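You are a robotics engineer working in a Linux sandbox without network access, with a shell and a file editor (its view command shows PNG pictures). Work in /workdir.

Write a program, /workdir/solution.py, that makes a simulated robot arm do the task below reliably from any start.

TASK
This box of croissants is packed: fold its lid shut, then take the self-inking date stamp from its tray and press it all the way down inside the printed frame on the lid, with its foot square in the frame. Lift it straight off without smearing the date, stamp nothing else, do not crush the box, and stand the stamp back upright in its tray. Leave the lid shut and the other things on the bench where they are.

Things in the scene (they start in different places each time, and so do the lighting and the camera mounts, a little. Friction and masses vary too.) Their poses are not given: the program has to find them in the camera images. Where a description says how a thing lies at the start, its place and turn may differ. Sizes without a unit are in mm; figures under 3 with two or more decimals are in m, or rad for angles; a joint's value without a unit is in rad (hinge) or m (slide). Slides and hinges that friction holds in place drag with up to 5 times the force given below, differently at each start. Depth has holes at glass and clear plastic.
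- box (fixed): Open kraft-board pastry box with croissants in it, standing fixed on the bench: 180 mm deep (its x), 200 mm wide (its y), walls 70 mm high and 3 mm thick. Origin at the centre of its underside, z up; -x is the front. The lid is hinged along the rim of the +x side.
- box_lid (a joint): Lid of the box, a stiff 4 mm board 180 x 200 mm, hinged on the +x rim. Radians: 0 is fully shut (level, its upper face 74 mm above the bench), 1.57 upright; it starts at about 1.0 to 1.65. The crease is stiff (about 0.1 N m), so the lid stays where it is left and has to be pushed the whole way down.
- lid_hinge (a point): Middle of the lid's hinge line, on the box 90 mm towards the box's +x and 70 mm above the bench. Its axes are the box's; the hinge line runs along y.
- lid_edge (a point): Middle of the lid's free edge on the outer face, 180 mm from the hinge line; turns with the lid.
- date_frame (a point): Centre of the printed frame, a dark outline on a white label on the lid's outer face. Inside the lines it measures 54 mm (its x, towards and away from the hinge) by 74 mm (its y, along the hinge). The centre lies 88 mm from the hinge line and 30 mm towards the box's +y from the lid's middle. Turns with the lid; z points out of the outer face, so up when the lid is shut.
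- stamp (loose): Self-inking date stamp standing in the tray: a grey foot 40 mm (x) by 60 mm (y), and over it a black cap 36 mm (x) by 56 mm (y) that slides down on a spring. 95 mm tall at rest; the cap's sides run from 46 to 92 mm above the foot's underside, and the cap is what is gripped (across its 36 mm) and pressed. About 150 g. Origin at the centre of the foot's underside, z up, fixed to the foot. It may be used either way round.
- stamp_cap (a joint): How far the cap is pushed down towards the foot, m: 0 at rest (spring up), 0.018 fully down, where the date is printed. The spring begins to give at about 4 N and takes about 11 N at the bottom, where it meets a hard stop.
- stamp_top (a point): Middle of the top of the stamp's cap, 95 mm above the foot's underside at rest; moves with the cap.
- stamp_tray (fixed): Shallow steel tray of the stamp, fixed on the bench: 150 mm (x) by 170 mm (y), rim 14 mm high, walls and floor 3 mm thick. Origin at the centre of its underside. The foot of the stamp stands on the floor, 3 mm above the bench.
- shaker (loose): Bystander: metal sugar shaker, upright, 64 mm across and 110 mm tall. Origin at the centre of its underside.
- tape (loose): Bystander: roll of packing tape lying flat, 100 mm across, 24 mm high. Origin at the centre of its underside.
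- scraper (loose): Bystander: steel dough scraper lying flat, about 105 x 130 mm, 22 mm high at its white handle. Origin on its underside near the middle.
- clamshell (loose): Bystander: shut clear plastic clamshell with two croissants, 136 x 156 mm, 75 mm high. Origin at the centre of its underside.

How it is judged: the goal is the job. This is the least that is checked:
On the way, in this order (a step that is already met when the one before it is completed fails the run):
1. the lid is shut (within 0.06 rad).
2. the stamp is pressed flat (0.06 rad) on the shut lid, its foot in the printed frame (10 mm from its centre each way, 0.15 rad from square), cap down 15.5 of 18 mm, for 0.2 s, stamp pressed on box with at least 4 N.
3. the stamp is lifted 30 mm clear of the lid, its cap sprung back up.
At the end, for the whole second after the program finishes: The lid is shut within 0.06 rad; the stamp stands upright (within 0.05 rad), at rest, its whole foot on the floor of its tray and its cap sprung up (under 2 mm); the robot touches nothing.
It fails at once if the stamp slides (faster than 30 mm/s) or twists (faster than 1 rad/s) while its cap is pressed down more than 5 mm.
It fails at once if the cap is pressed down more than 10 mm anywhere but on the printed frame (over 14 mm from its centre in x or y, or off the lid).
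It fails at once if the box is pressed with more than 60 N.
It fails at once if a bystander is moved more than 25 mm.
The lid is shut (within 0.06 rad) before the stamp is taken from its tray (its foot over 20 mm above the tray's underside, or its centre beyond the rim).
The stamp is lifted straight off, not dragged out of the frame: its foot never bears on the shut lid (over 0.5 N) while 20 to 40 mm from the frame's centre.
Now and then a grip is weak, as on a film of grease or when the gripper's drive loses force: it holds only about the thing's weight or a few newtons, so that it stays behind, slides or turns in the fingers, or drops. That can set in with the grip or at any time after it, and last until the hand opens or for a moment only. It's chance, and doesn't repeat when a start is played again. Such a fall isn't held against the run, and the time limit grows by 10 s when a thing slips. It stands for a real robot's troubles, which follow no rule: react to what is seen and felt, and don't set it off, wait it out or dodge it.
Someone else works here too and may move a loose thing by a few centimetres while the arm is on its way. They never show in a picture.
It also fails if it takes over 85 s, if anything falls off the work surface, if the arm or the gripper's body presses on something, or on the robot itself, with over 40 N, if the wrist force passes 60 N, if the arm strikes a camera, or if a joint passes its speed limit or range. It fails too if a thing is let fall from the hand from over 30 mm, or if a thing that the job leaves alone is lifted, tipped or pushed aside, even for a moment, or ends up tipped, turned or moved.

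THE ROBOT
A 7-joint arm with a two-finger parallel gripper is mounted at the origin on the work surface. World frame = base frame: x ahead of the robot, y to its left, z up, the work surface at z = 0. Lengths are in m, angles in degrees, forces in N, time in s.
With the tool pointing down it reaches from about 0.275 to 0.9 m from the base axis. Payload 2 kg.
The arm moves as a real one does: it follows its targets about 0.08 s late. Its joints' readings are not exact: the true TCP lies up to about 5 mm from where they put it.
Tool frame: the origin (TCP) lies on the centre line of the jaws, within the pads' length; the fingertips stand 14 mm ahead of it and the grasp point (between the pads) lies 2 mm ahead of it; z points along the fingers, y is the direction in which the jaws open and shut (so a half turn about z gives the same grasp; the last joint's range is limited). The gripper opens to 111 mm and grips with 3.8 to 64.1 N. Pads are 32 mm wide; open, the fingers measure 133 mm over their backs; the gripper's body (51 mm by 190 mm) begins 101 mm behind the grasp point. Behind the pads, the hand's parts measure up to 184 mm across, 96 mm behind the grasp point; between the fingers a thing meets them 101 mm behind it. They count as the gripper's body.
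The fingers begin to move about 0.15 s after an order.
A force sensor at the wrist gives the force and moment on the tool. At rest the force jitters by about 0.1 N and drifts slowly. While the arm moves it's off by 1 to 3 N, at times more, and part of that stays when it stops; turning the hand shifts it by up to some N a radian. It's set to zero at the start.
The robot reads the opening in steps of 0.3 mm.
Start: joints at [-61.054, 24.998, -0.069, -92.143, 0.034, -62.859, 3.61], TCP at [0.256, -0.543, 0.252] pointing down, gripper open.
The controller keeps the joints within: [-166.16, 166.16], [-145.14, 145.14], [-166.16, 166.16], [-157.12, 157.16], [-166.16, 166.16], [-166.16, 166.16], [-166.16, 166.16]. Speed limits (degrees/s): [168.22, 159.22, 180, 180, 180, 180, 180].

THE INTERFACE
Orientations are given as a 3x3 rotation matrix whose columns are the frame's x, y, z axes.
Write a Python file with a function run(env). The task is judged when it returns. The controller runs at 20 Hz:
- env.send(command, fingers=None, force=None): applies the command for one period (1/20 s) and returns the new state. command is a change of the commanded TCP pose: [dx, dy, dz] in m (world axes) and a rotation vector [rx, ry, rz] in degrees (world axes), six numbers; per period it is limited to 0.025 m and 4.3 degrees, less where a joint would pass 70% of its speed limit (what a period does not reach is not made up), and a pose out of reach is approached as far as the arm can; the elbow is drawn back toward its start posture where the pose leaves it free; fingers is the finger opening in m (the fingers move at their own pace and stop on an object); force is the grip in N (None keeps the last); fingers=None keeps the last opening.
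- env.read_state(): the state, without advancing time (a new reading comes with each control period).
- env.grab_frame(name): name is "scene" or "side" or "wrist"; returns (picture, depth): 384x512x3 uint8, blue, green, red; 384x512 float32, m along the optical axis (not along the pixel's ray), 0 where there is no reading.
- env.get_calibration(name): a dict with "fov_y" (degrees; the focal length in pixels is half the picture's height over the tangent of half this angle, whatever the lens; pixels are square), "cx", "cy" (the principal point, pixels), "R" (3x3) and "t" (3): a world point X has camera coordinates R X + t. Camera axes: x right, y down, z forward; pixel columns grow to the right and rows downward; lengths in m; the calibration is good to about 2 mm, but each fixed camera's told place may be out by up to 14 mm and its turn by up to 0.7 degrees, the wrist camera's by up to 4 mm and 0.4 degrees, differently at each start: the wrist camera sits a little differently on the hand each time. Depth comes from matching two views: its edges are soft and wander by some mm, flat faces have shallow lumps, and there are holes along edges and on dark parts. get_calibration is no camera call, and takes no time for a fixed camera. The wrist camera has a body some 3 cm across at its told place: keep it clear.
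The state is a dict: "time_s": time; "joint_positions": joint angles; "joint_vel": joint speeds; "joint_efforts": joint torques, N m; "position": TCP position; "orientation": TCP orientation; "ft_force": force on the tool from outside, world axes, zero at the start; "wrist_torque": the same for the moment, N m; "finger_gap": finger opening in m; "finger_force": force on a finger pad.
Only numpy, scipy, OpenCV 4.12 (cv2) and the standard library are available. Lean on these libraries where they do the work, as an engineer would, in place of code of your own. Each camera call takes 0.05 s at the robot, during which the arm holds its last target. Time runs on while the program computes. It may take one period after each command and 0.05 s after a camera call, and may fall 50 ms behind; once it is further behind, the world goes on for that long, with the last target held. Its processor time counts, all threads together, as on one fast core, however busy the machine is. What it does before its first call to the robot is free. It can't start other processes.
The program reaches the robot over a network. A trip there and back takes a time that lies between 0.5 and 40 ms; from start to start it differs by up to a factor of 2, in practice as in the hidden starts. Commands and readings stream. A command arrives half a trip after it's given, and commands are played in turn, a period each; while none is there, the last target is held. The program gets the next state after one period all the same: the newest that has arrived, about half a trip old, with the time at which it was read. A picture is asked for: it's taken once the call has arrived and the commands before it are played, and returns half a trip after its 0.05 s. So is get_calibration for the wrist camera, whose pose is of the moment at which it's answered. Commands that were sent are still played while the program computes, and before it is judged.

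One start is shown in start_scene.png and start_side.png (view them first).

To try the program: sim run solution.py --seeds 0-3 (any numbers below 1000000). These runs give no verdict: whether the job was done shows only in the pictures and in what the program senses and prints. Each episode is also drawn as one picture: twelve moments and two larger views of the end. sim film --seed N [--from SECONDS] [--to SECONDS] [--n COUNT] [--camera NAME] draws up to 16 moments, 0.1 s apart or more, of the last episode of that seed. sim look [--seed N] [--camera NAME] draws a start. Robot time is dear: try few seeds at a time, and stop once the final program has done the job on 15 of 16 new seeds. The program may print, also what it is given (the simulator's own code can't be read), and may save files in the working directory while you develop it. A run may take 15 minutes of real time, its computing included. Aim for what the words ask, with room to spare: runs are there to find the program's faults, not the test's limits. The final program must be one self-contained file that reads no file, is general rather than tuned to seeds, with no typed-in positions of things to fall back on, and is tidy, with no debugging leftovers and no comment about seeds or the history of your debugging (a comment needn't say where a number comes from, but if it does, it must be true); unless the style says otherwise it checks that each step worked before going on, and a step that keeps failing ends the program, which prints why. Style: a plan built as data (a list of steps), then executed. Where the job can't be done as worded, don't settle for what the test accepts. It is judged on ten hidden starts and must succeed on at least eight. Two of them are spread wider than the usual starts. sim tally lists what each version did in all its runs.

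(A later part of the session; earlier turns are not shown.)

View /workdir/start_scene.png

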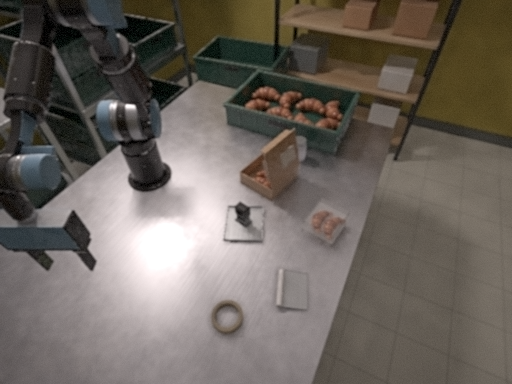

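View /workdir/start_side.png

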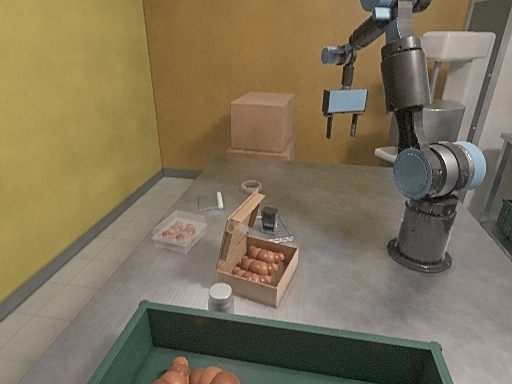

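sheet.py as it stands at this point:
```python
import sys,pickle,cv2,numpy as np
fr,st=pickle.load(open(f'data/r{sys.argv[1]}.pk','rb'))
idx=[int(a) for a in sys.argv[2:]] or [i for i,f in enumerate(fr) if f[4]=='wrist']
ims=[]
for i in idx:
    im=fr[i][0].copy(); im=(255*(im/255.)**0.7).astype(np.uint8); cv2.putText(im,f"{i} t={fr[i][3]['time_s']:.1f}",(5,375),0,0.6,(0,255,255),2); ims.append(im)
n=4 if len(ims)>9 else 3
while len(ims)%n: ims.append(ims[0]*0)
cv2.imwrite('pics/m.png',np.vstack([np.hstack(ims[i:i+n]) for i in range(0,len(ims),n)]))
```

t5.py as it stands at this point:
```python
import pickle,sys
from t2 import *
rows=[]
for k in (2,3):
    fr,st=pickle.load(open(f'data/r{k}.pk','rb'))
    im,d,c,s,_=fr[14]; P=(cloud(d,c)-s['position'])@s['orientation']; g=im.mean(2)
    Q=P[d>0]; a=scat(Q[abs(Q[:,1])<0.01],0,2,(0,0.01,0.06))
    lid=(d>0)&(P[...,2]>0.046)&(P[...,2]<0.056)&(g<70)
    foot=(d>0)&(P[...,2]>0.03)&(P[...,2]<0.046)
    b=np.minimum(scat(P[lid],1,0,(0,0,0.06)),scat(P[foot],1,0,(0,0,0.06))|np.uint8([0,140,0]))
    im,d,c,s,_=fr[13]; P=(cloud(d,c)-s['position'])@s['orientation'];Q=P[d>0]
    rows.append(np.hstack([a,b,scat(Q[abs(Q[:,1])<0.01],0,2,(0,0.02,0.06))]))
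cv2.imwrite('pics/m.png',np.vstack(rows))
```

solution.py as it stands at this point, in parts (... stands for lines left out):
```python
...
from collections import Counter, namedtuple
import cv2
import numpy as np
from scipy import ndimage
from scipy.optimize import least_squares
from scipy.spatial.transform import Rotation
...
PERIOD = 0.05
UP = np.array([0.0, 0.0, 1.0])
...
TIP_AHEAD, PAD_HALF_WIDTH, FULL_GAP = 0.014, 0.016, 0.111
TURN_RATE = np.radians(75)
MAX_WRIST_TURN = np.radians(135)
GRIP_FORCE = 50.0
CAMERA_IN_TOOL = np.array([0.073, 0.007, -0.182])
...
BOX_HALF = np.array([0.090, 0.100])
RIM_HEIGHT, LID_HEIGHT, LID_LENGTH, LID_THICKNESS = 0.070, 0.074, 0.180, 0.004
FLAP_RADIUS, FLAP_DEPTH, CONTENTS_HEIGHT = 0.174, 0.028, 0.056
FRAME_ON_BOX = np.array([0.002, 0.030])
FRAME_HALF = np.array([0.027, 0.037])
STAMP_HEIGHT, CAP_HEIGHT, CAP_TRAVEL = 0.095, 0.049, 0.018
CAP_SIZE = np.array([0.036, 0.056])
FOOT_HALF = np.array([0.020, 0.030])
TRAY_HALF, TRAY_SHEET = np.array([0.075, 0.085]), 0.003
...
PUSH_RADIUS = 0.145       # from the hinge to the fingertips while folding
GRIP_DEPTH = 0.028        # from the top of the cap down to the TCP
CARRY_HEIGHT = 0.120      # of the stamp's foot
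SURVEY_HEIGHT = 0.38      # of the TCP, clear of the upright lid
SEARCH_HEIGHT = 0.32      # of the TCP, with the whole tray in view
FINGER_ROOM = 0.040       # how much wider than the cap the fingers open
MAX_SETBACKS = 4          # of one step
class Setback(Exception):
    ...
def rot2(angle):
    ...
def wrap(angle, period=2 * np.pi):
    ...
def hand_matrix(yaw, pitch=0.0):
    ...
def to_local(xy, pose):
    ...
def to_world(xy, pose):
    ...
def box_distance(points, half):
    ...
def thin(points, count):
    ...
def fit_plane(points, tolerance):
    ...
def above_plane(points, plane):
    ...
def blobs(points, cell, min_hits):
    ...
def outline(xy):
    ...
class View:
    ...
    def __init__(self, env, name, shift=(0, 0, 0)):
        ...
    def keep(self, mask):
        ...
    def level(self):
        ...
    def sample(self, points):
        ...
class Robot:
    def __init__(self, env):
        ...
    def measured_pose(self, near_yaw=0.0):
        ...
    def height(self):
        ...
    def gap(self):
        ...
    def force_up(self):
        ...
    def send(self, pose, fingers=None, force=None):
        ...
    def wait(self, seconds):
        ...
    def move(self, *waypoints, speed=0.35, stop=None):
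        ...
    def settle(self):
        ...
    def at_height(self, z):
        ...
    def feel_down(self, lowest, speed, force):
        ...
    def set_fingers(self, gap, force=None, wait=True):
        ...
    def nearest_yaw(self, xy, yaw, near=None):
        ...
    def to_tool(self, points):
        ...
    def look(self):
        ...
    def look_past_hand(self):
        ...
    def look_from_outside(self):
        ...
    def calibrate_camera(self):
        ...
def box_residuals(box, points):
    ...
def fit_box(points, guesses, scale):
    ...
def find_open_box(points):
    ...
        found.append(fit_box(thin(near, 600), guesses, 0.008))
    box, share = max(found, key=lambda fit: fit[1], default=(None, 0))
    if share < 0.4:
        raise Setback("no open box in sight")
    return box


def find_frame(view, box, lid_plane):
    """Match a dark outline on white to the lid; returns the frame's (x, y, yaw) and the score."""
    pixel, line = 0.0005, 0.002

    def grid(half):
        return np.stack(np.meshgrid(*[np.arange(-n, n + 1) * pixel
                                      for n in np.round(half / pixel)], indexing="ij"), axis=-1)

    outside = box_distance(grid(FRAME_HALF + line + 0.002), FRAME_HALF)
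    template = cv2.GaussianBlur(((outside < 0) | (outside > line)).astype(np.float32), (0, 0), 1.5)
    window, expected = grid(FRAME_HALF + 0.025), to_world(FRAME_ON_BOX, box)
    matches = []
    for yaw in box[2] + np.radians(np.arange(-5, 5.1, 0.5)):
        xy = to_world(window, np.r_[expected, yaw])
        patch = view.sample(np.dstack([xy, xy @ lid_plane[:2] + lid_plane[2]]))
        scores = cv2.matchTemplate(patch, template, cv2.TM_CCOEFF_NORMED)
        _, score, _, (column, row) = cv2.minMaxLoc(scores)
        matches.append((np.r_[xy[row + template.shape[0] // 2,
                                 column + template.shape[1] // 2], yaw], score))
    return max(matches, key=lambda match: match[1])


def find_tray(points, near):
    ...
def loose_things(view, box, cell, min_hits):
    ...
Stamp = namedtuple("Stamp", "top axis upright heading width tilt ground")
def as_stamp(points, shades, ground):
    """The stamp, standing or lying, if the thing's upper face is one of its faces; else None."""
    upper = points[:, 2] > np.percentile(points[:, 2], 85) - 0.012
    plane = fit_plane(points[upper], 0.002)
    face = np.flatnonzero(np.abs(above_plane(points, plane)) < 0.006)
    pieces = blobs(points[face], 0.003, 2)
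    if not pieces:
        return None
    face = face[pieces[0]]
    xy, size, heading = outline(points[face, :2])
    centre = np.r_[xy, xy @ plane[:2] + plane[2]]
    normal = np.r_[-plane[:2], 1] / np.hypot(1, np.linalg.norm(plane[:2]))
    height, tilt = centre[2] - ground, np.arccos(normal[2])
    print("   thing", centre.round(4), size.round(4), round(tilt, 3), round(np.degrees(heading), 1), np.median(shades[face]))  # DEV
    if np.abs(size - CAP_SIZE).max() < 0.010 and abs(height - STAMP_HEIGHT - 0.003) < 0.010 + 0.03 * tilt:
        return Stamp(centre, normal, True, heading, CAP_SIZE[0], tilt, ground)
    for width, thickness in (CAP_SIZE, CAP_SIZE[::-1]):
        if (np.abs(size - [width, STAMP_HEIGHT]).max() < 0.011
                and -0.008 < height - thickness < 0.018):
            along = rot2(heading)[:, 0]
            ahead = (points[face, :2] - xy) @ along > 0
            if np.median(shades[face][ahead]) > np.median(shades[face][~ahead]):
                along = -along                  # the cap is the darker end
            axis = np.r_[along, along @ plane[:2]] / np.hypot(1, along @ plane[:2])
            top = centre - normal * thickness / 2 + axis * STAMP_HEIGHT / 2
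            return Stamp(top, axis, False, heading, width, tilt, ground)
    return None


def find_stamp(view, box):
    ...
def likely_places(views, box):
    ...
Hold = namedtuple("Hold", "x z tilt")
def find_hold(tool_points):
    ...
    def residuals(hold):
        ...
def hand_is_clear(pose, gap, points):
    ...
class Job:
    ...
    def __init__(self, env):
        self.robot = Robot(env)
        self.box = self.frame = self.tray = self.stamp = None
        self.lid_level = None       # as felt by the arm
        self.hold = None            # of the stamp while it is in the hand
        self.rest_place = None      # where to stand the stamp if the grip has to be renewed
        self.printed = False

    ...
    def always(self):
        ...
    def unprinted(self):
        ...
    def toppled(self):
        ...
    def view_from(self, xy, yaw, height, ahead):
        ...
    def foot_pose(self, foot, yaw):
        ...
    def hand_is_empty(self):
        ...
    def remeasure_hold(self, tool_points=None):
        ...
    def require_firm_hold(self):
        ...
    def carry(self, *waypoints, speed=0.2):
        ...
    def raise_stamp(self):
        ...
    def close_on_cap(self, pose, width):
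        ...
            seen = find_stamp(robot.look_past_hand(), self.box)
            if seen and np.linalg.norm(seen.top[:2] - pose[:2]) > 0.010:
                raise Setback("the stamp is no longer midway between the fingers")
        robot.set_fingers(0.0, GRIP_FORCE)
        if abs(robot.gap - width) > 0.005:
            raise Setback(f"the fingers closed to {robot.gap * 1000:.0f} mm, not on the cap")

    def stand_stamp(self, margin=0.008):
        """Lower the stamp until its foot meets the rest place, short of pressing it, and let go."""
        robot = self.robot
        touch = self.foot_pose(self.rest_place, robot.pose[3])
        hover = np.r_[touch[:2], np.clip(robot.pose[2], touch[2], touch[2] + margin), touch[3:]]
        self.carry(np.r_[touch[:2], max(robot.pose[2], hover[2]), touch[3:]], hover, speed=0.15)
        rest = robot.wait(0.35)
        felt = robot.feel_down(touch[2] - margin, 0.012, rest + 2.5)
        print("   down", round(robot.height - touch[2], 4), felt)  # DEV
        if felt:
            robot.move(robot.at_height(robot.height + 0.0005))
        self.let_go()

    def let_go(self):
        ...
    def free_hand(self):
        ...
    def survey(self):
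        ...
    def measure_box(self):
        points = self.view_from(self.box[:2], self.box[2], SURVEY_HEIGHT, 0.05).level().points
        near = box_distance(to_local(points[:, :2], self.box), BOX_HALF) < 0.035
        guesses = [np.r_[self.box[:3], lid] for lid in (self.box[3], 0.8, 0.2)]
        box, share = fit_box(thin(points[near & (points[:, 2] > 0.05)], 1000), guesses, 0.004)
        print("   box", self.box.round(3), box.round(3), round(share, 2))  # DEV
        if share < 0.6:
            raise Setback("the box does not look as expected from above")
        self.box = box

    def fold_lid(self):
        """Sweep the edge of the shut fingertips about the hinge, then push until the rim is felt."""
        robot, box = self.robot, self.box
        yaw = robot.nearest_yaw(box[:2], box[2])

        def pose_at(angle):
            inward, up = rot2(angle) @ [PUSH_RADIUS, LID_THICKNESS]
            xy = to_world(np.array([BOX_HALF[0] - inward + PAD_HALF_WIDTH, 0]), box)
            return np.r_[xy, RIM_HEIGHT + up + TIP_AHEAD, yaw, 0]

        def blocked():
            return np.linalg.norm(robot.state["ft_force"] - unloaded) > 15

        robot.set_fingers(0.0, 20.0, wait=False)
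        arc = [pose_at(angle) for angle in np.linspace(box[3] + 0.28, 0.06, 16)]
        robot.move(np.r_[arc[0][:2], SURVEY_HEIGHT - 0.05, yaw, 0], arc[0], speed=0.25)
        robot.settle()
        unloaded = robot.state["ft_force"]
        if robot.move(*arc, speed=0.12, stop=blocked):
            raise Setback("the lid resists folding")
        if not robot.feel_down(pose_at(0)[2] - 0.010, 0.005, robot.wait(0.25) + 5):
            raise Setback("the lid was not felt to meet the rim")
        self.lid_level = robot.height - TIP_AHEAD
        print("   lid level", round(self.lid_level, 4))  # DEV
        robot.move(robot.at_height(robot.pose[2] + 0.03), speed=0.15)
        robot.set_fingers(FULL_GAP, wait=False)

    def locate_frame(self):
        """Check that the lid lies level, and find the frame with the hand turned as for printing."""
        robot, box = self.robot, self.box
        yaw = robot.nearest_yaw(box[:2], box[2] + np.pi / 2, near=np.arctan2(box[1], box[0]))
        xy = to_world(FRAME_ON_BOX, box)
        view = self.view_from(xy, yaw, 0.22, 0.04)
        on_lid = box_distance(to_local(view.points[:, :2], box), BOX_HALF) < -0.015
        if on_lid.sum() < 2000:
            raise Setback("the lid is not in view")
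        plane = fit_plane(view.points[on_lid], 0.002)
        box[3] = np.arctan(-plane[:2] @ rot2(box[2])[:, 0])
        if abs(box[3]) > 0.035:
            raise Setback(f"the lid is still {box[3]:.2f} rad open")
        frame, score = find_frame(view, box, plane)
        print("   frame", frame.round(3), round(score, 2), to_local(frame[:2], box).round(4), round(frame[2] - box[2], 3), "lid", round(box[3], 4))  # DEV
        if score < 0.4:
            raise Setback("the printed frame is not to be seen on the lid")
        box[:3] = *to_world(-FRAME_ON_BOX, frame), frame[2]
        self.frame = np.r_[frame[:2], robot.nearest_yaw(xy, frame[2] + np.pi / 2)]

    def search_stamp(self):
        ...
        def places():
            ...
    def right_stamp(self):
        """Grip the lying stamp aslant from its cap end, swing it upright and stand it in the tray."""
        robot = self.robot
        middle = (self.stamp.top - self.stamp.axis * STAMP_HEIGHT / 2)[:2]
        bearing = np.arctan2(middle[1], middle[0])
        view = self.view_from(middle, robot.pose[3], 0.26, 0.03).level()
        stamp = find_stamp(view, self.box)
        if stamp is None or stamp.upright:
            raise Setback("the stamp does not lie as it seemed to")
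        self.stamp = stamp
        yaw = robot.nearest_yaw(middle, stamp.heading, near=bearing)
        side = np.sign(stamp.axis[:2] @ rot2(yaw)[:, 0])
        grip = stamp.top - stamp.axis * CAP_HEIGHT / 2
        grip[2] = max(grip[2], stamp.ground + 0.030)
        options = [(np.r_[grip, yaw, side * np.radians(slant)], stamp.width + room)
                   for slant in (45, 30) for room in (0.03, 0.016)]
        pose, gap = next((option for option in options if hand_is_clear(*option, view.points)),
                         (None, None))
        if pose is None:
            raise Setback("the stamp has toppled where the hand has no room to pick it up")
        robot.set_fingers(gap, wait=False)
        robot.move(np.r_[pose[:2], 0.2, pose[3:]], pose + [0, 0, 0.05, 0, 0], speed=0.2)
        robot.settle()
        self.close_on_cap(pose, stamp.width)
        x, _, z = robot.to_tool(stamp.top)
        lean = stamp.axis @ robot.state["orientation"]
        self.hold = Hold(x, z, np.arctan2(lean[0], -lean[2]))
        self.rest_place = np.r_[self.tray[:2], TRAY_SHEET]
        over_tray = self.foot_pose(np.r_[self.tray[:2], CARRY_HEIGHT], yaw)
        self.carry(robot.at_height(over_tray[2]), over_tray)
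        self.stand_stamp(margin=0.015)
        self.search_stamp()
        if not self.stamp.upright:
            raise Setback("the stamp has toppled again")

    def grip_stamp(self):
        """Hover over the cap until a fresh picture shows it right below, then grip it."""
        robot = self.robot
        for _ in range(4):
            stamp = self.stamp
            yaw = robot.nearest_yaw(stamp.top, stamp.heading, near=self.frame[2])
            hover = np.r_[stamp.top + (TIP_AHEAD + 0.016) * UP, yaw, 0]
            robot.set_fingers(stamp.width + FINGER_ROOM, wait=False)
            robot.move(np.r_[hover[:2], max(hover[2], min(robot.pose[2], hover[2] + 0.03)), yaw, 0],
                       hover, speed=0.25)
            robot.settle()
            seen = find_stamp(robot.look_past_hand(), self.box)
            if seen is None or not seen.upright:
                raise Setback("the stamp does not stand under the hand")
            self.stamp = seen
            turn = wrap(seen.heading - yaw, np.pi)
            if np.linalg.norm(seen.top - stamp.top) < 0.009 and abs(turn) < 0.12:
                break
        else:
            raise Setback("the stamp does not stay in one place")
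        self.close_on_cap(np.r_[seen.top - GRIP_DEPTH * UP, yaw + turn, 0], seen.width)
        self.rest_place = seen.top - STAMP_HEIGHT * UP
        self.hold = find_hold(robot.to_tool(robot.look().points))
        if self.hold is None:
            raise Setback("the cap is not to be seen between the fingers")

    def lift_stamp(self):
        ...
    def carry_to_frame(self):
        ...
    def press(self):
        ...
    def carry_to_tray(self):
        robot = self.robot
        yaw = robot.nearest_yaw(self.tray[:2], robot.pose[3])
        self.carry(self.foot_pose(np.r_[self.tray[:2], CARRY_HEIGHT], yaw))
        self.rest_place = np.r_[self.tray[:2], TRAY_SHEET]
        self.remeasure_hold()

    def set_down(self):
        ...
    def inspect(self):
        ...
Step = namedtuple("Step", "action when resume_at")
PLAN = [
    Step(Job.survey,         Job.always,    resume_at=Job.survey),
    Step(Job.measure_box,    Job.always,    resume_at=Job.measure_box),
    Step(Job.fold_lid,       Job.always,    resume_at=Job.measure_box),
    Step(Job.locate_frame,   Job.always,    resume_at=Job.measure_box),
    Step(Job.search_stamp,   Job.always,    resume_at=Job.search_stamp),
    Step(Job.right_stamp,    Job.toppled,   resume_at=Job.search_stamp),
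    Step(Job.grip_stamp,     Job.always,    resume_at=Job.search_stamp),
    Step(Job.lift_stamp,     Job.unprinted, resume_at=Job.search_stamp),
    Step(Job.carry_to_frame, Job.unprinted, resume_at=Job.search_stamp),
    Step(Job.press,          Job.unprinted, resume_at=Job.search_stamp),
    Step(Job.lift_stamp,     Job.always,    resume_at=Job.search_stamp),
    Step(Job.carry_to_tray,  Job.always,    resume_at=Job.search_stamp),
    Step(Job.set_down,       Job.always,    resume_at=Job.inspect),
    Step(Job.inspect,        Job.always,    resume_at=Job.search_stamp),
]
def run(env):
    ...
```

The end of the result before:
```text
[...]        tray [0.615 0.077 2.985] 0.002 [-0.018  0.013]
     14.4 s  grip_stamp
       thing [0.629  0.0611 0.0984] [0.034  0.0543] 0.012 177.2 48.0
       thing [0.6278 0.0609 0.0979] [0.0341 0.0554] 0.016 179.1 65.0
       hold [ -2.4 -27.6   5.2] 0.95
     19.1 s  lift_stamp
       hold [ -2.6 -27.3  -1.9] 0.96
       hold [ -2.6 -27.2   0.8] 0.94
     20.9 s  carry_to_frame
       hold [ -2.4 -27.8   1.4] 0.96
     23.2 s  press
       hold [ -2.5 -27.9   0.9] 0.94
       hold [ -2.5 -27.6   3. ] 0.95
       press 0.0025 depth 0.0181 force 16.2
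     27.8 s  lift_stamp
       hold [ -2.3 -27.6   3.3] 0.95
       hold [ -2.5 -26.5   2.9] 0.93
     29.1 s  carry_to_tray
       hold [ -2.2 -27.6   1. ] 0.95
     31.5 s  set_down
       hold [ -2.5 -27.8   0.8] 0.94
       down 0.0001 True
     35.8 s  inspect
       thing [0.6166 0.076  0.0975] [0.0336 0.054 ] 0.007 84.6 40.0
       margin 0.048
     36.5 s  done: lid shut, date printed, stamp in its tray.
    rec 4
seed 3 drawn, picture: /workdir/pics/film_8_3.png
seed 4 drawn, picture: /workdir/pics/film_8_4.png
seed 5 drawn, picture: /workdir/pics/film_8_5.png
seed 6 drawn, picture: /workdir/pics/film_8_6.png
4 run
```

```bash
cd /workdir; python3 - <<'E'
s=open('solution.py').read()
a=s.index("        near = box_distance(to_local(points[:, :2], self.box), BOX_HALF) < 0.035"); b=s.index('        print("   box", self.box.round(3)')
s=s[:a]+'''        box, share = refine_box(points, self.box)
'''+s[b:]
s=s.replace('''def find_frame(''','''def refine_box(points, box):
    """Refit the box to a view from above, giving its thin rim as much say as its lid."""
    points = points[box_distance(to_local(points[:, :2], box), BOX_HALF) < 0.045]
    z = points[:, 2]
    rim = points[(z > CONTENTS_HEIGHT + 0.003) & (z < LID_HEIGHT + 0.006)]
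    lid = points[z > LID_HEIGHT + 0.006]
    if len(rim) + len(lid) < 500:
        return box, 0.0
    guesses = [np.r_[to_world(np.array([shift, 0]), box), box[2], angle]
               for shift, angle in ((-0.012, box[3]), (0.012, box[3]), (0, 0.8), (0, 0.2))]
    return fit_box(np.vstack([thin(rim, 500), thin(lid, 300)]), guesses, 0.003)


def find_frame(''')
s=s.replace("grid(FRAME_HALF + 0.025)","grid(FRAME_HALF + 0.04)").replace("np.arange(-5, 5.1, 0.5)","np.arange(-5, 5.1, 1.0)")
open('solution.py','w').write(s)
E
cat > off.py <<'E'
from solution import *
import pickle,time,sys
class E:
    def __init__(s,fr): s.fr=fr; s.i=-1
    def grab_frame(s,n): s.i+=1; return s.fr[s.i][:2]
    def get_calibration(s,n): return s.fr[s.i][2]
    def read_state(s): return s.fr[s.i+1][3]
def load(k):
    fr,st=pickle.load(open(f'data/r{k}.pk','rb')); e=E(fr); j=Job(e)
    def vf(*a):
        j.robot.state=e.read_state(); return j.robot.look_past_hand()
    j.view_from=vf; return e,j,st
if __name__=='__main__':
  for k in sys.argv[1:]:
    e,j,_=load(k); print(k); j.survey(); t=time.time(); j.measure_box(); t1=time.time(); j.locate_frame(); print('  ',t1-t,time.time()-t1)
E
python3 off.py 2 3 4 5 6 7; python3 sheet.py 7 3 4 13 14 15 20
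```

View /workdir/pics/m.png

```text
2
   box [0.524 0.253 0.36  1.513] [0.524 0.254 0.32  1.509] 0.89
   frame [0.519 0.281 0.32 ] 0.92 [0.004 0.027] 0.0 lid 0.0011
   0.124114990234375 0.10138893127441406
3
   box [ 0.512 -0.086 -0.307  1.403] [ 0.507 -0.097 -0.286  1.432] 0.96
   frame [ 0.519 -0.072 -0.286] 0.88 [0.005  0.0275] 0.0 lid -0.0037
   0.12240409851074219 0.09649443626403809
4
   box [ 0.52  -0.277 -0.08   1.639] [ 0.515 -0.282 -0.085  1.528] 0.96
   frame [ 0.523 -0.251 -0.085] 0.9 [0.005  0.0315] 0.0 lid -0.0037
   0.11332535743713379 0.09568357467651367
5
   box [ 0.388  0.213 -0.139  1.625] [ 0.392  0.214 -0.15   1.486] 0.97
   frame [ 0.396  0.243 -0.15 ] 0.89 [-0.0005  0.0285] 0.0 lid -0.0015
   0.13112807273864746 0.10126590728759766
6
   box [0.528 0.105 0.059 1.389] [0.531 0.104 0.061 1.387] 0.96
   frame [0.53  0.132 0.061] 0.9 [0.0015 0.028 ] 0.0 lid 0.0026
   0.1086130142211914 0.08318567276000977
7
   box [ 0.515 -0.239 -0.292  1.517] [ 0.523 -0.238 -0.288  1.53 ] 0.96
   frame [ 0.533 -0.21  -0.288] 0.89 [0.002 0.029] 0.0 lid 0.0012
   0.12628746032714844 0.08584737777709961
```

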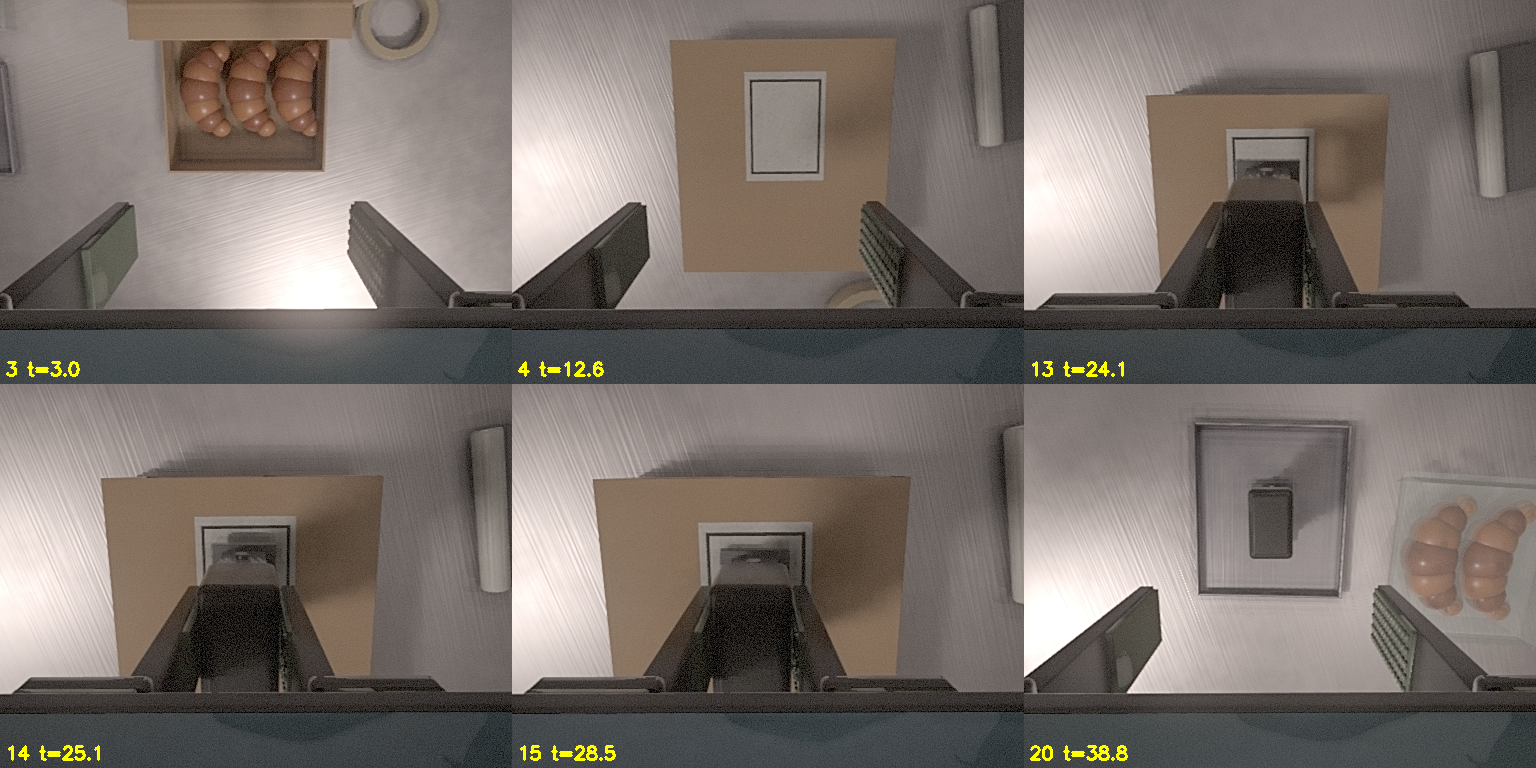

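```bash
cd /workdir; python3 - <<'E'
s=open('solution.py').read()
s=s.replace("        self.lid_level = None       # as felt by the arm\n","        self.lid_level = self.tray_level = None     # as the wrist camera sees them\n")
s=s.replace('''        self.lid_level = robot.height - TIP_AHEAD
        print("   lid level", round(self.lid_level, 4))  # DEV
''','''        print("   lid felt", round(robot.height - TIP_AHEAD, 4))  # DEV
''')
s=s.replace("        box[:3] = *to_world","        self.lid_level = frame[:2] @ plane[:2] + plane[2]\n        box[:3] = *to_world")
s=s.replace("np.r_[self.tray[:2], TRAY_SHEET]","np.r_[self.tray[:2], self.tray_level]")
s=s.replace("        self.rest_place = seen.top - STAMP_HEIGHT * UP\n","")
s=s.replace("        self.close_on_cap(np.r_[seen.top","""        self.rest_place = seen.top - STAMP_HEIGHT * UP
        if self.tray_level is None:
            self.tray_level = self.rest_place[2]
        self.close_on_cap(np.r_[seen.top""")
s=s.replace("< 0.010 + 0.03 * tilt:","< 0.016:")
s=s.replace("def stand_stamp(self, margin=0.008)","def stand_stamp(self, margin=0.009)")
open('solution.py','w').write(s)
E
cat > fault.py <<'E'

_run2 = run
def run(env):
    # FAULTS: list of (step, nth call, delay ticks, kind, duration ticks)
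    import builtins
    ctx={'step':None,'n':Counter(),'t':0,'on':None}
    def pr(*a,**k):
        builtins.print(*a,**k)
        if len(a)==1 and ' s  ' in str(a[0]):
            ctx['step']=a[0].split()[-1]; ctx['n'][ctx['step']]+=1; ctx['t']=0
    globals()['print']=pr
    class F:
        read_state=staticmethod(env.read_state); grab_frame=staticmethod(env.grab_frame); get_calibration=staticmethod(env.get_calibration)
        def send(s,c,fingers=None,force=None):
            ctx['t']+=1
            if fingers is not None: ctx['on']=None
            for st,n,d,kind,dur in FAULTS:
                if (st,n,d)==(ctx['step'],ctx['n'][st],ctx['t']):
                    builtins.print('   >>> inject',kind); ctx['on']=dur
                    if kind=='low': force=3.8
                    else: fingers=kind
            if ctx['on'] is not None:
                ctx['on']-=1
                if ctx['on']==0: fingers,force=0.0,50.0; ctx['on']=None
            return env.send(c,fingers=fingers,force=force)
    _run2(F())
E
mk(){ (cat solution.py rec.py fault.py; echo "FAULTS=$2") > $1; }
mk fa.py "[('lift_stamp',1,1,0.038,999),('press',1,30,'low',999)]"
mk fb.py "[('carry_to_frame',1,14,0.045,8)]"
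sim run fa.py --seeds 7; sim run fb.py --seeds 8-9
```

```text
seed 7: ran (62.95 s, 0.5 s of it while the program computed)
  peaks (forces smoothed over 0.04 s; joint_speed as a share of its limit): {'wrist_N': 16.87, 'joint_speed': 0.4}
  printed:
      0.0 s  survey
      0.0 s  measure_box
       box [ 0.571  0.121 -0.203  1.279] [ 0.57   0.117 -0.183  1.303] 0.94
      3.9 s  fold_lid
       lid felt 0.0716
     11.0 s  locate_frame
       frame [ 0.58   0.148 -0.183] 0.87 [0.0045 0.0315] 0.0 lid -0.0004
     13.0 s  search_stamp
       cand [(0.49, array([ 0.432, -0.18 ])), (0.49, array([ 0.438, -0.163])), (0.52, array([0.467, 0.503])), (0.71, array([0.224, 0.8  ]))]
       thing [ 0.4342 -0.1791  0.0979] [0.0334 0.0526] 0.011 29.7 40.0
       tray [ 0.438 -0.173  0.314] 0.0018 [-0.006 -0.004]
     15.5 s  grip_stamp
       thing [ 0.4338 -0.18    0.0957] [0.0342 0.0544] 0.01 28.9 58.0
       thing [ 0.4321 -0.1806  0.0956] [0.0338 0.0528] 0.016 28.5 77.0
       hold [ -2.3 -28.6  12. ] 0.94
     19.6 s  lift_stamp
       >>> inject 0.038
       hold [ -0.8 -14.5   4.6] 0.94
             lift_stamp did not work: the stamp has slipped in the fingers
       down -0.008 False
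     23.0 s  search_stamp
       thing [ 0.4358 -0.183   0.0979] [0.031  0.0533] 0.019 28.8 40.0
     24.1 s  grip_stamp
       thing [ 0.4337 -0.182   0.0959] [0.0343 0.0538] 0.015 28.6 57.0
       thing [ 0.4331 -0.182   0.0958] [0.0344 0.0541] 0.019 28.2 77.0
       hold [ -2.4 -28.4   9.7] 0.94
     28.0 s  lift_stamp
       hold [ -2.1 -28.   15.5] 0.95
       hold [ -2.5 -28.5  11.5] 0.95
     30.2 s  carry_to_frame
       hold [ -2.4 -28.7  12.5] 0.96
     32.6 s  press
       hold [ -2.8 -28.7   6.5] 0.95
       >>> inject low
       hold [ -3.  -42.4   4. ] 0.95
       press 0.0011 depth 0.0077 force 7.9
       hold [ -2.8 -42.5  13.4] 0.94
             press did not work: the cap went down only 8 mm, at 8 N
       down 0.001 True
     41.4 s  search_stamp
       thing [0.5812 0.1478 0.1693] [0.0323 0.0524] 0.012 79.4 46.0
     42.4 s  grip_stamp
       thing [0.5805 0.1475 0.1664] [0.0339 0.0557] 0.017 80.7 38.0
       thing [0.5798 0.1472 0.1663] [0.0339 0.0558] 0.015 79.7 32.0
       hold [ -0.4 -28.4   8.3] 0.96
     46.1 s  lift_stamp
       hold [ -0.2 -28.1   6.9] 0.96
       hold [ -0.3 -27.2   1.5] 0.95
     47.4 s  carry_to_frame
       hold [ -0.3 -28.5  10.2] 0.95
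     47.9 s  press
       hold [ -0.3 -28.3  10.7] 0.96
       hold [ -0.4 -28.3   5.5] 0.95
       press 0.0009 depth 0.0177 force 17.6
     52.8 s  lift_stamp
       hold [ -0.2 -28.2   9.6] 0.96
       hold [ -0.  -27.3  13.1] 0.94
     54.1 s  carry_to_tray
       hold [ -0.8 -28.3   9.7] 0.95
     56.5 s  set_down
       hold [ -0.6 -28.5  -0.7] 0.96
       down 0.0004 True
     60.8 s  inspect
       thing [ 0.4379 -0.1745  0.0979] [0.0334 0.0533] 0.012 79.3 42.0
       margin 0.039
     61.5 s  done: lid shut, date printed, stamp in its tray.
    rec 8
seed 7 drawn, picture: /workdir/pics/film_9_7.png
1 run
seed 8: ran (45.65 s, 0.57 s of it while the program computed)
  peaks (forces smoothed over 0.04 s; joint_speed as a share of its limit): {'wrist_N': 17.41, 'joint_speed': 0.44}
  printed:
      0.0 s  survey
      0.0 s  measure_box
       box [ 0.506 -0.09   0.216  1.14 ] [ 0.49  -0.082  0.202  1.142] 0.97
      2.9 s  fold_lid
       lid felt 0.0718
      9.5 s  locate_frame
       frame [ 0.487 -0.047  0.202] 0.83 [0.0035 0.0345] 0.0 lid 0.0029
     11.5 s  search_stamp
       cand [(0.33, array([0.541, 0.18 ])), (0.4, array([0.386, 0.753])), (0.41, array([0.251, 0.633])), (0.48, array([0.474, 0.747]))]
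       thing [0.5172 0.2023 0.0982] [0.0353 0.0521] 0.032 61.1 43.0
       tray [0.521 0.224 3.037] 0.0019 [0.002 0.022]
     13.2 s  grip_stamp
       thing [0.5169 0.1989 0.0955] [0.0342 0.0547] 0.005 60.1 52.0
       thing [0.516  0.1995 0.0955] [0.0349 0.0552] 0.009 60.5 67.0
       hold [ -3.4 -28.   -2.7] 0.94
     18.6 s  lift_stamp
       hold [ -3.6 -27.6   1.1] 0.94
       hold [ -3.4 -27.7   5.8] 0.94
     20.4 s  carry_to_frame
       >>> inject 0.045
             carry_to_frame did not work: the stamp has dropped
     22.5 s  search_stamp
       thing [0.5068 0.099  0.0952] [0.0328 0.0518] 0.006 5.3 26.0
     23.2 s  grip_stamp
       thing [0.5069 0.1005 0.0921] [0.0339 0.0548] 0.01 6.1 56.0
       thing [0.5062 0.1012 0.0922] [0.0349 0.0553] 0.013 5.5 65.0
       hold [ -2.7 -28.8   0.4] 0.95
     27.3 s  lift_stamp
       hold [ -2.9 -28.8  -5.3] 0.94
       hold [ -2.6 -28.7  -0.3] 0.94
     29.5 s  carry_to_frame
       hold [ -2.7 -29.   -3.2] 0.95
     31.2 s  press
       hold [ -2.7 -29.    1.1] 0.95
       hold [ -2.8 -28.8  -2.3] 0.94
       press 0.0009 depth 0.0179 force 17.8
     35.5 s  lift_stamp
       hold [ -2.5 -28.7   2.7] 0.95
       hold [ -2.9 -27.9  -0.7] 0.95
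     36.8 s  carry_to_tray
       hold [ -2.7 -28.7  -8.7] 0.95
     38.8 s  set_down
       hold [ -2.6 -29.    1. ] 0.95
       down -0.0002 True
     43.0 s  inspect
       thing [0.5215 0.223  0.0981] [0.0343 0.0522] 0.01 101.2 45.0
       margin 0.044
     44.2 s  done: lid shut, date printed, stamp in its tray.
    rec 9
seed 9: ran (49.93 s, 0.51 s of it while the program computed)
  peaks (forces smoothed over 0.04 s; joint_speed as a share of its limit): {'wrist_N': 17.95, 'joint_speed': 0.41}
  printed:
      0.0 s  survey
      0.0 s  measure_box
       box [0.486 0.237 0.18  1.548] [0.493 0.232 0.198 1.538] 0.96
      3.8 s  fold_lid
       lid felt 0.0717
     11.0 s  locate_frame
       frame [0.487 0.262 0.198] 0.9 [-0.    0.03] 0.0 lid -0.0015
     13.0 s  search_stamp
       cand [(0.37, array([ 0.444, -0.289])), (0.62, array([0.366, 0.631])), (0.89, array([0.611, 0.636])), (0.97, array([0.693, 0.424]))]
       thing [ 0.4485 -0.2937  0.097 ] [0.0339 0.0533] 0.007 78.6 46.0
       tray [ 0.451 -0.29   0.419] 0.0019 [-0.003 -0.003]
     16.1 s  grip_stamp
       thing [ 0.4479 -0.2929  0.097 ] [0.0339 0.0541] 0.012 79.4 66.0
       thing [ 0.448  -0.2919  0.0967] [0.0345 0.0547] 0.012 80.3 73.0
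       hold [ -2.4 -29.1  -8.2] 0.95
     20.5 s  lift_stamp
       hold [ -2.3 -28.8  -2.9] 0.95
       hold [ -2.3 -28.9  -5.2] 0.94
     22.3 s  carry_to_frame
       >>> inject 0.045
             carry_to_frame did not work: the stamp has dropped
     24.5 s  search_stamp
       thing [ 0.457  -0.1435  0.0944] [0.0321 0.053 ] 0.013 85.5 46.0
     25.2 s  grip_stamp
       thing [ 0.457  -0.1429  0.0949] [0.034  0.0541] 0.01 88.0 64.0
       thing [ 0.4571 -0.142   0.0942] [0.0347 0.0561] 0.01 87.8 78.0
       hold [ -1.7 -28.5  -8.2] 0.95
     29.2 s  lift_stamp
       hold [ -1.6 -28.2  -1. ] 0.94
       hold [ -1.6 -28.3  -7.5] 0.95
     30.9 s  carry_to_frame
       hold [ -1.6 -28.8  -5.3] 0.95
     33.6 s  press
       hold [ -1.5 -28.6  -5. ] 0.93
       hold [ -1.6 -28.5  -6.3] 0.95
       press -0.0006 depth 0.0188 force 18.4
     38.4 s  lift_stamp
       hold [ -1.7 -28.3  -5.7] 0.95
       hold [ -1.5 -27.6  -6.8] 0.95
     39.7 s  carry_to_tray
       hold [ -1.6 -28.6  -0.1] 0.95
     43.1 s  set_down
       hold [ -1.4 -28.7   1.3] 0.94
       down 0.0002 True
     47.4 s  inspect
       thing [ 0.4509 -0.2918  0.097 ] [0.0335 0.0533] 0.008 101.5 49.0
       margin 0.045
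     48.5 s  done: lid shut, date printed, stamp in its tray.
    rec 10
seed 8 drawn, picture: /workdir/pics/film_11_8.png
seed 9 drawn, picture: /workdir/pics/film_11_9.png
2 run
```

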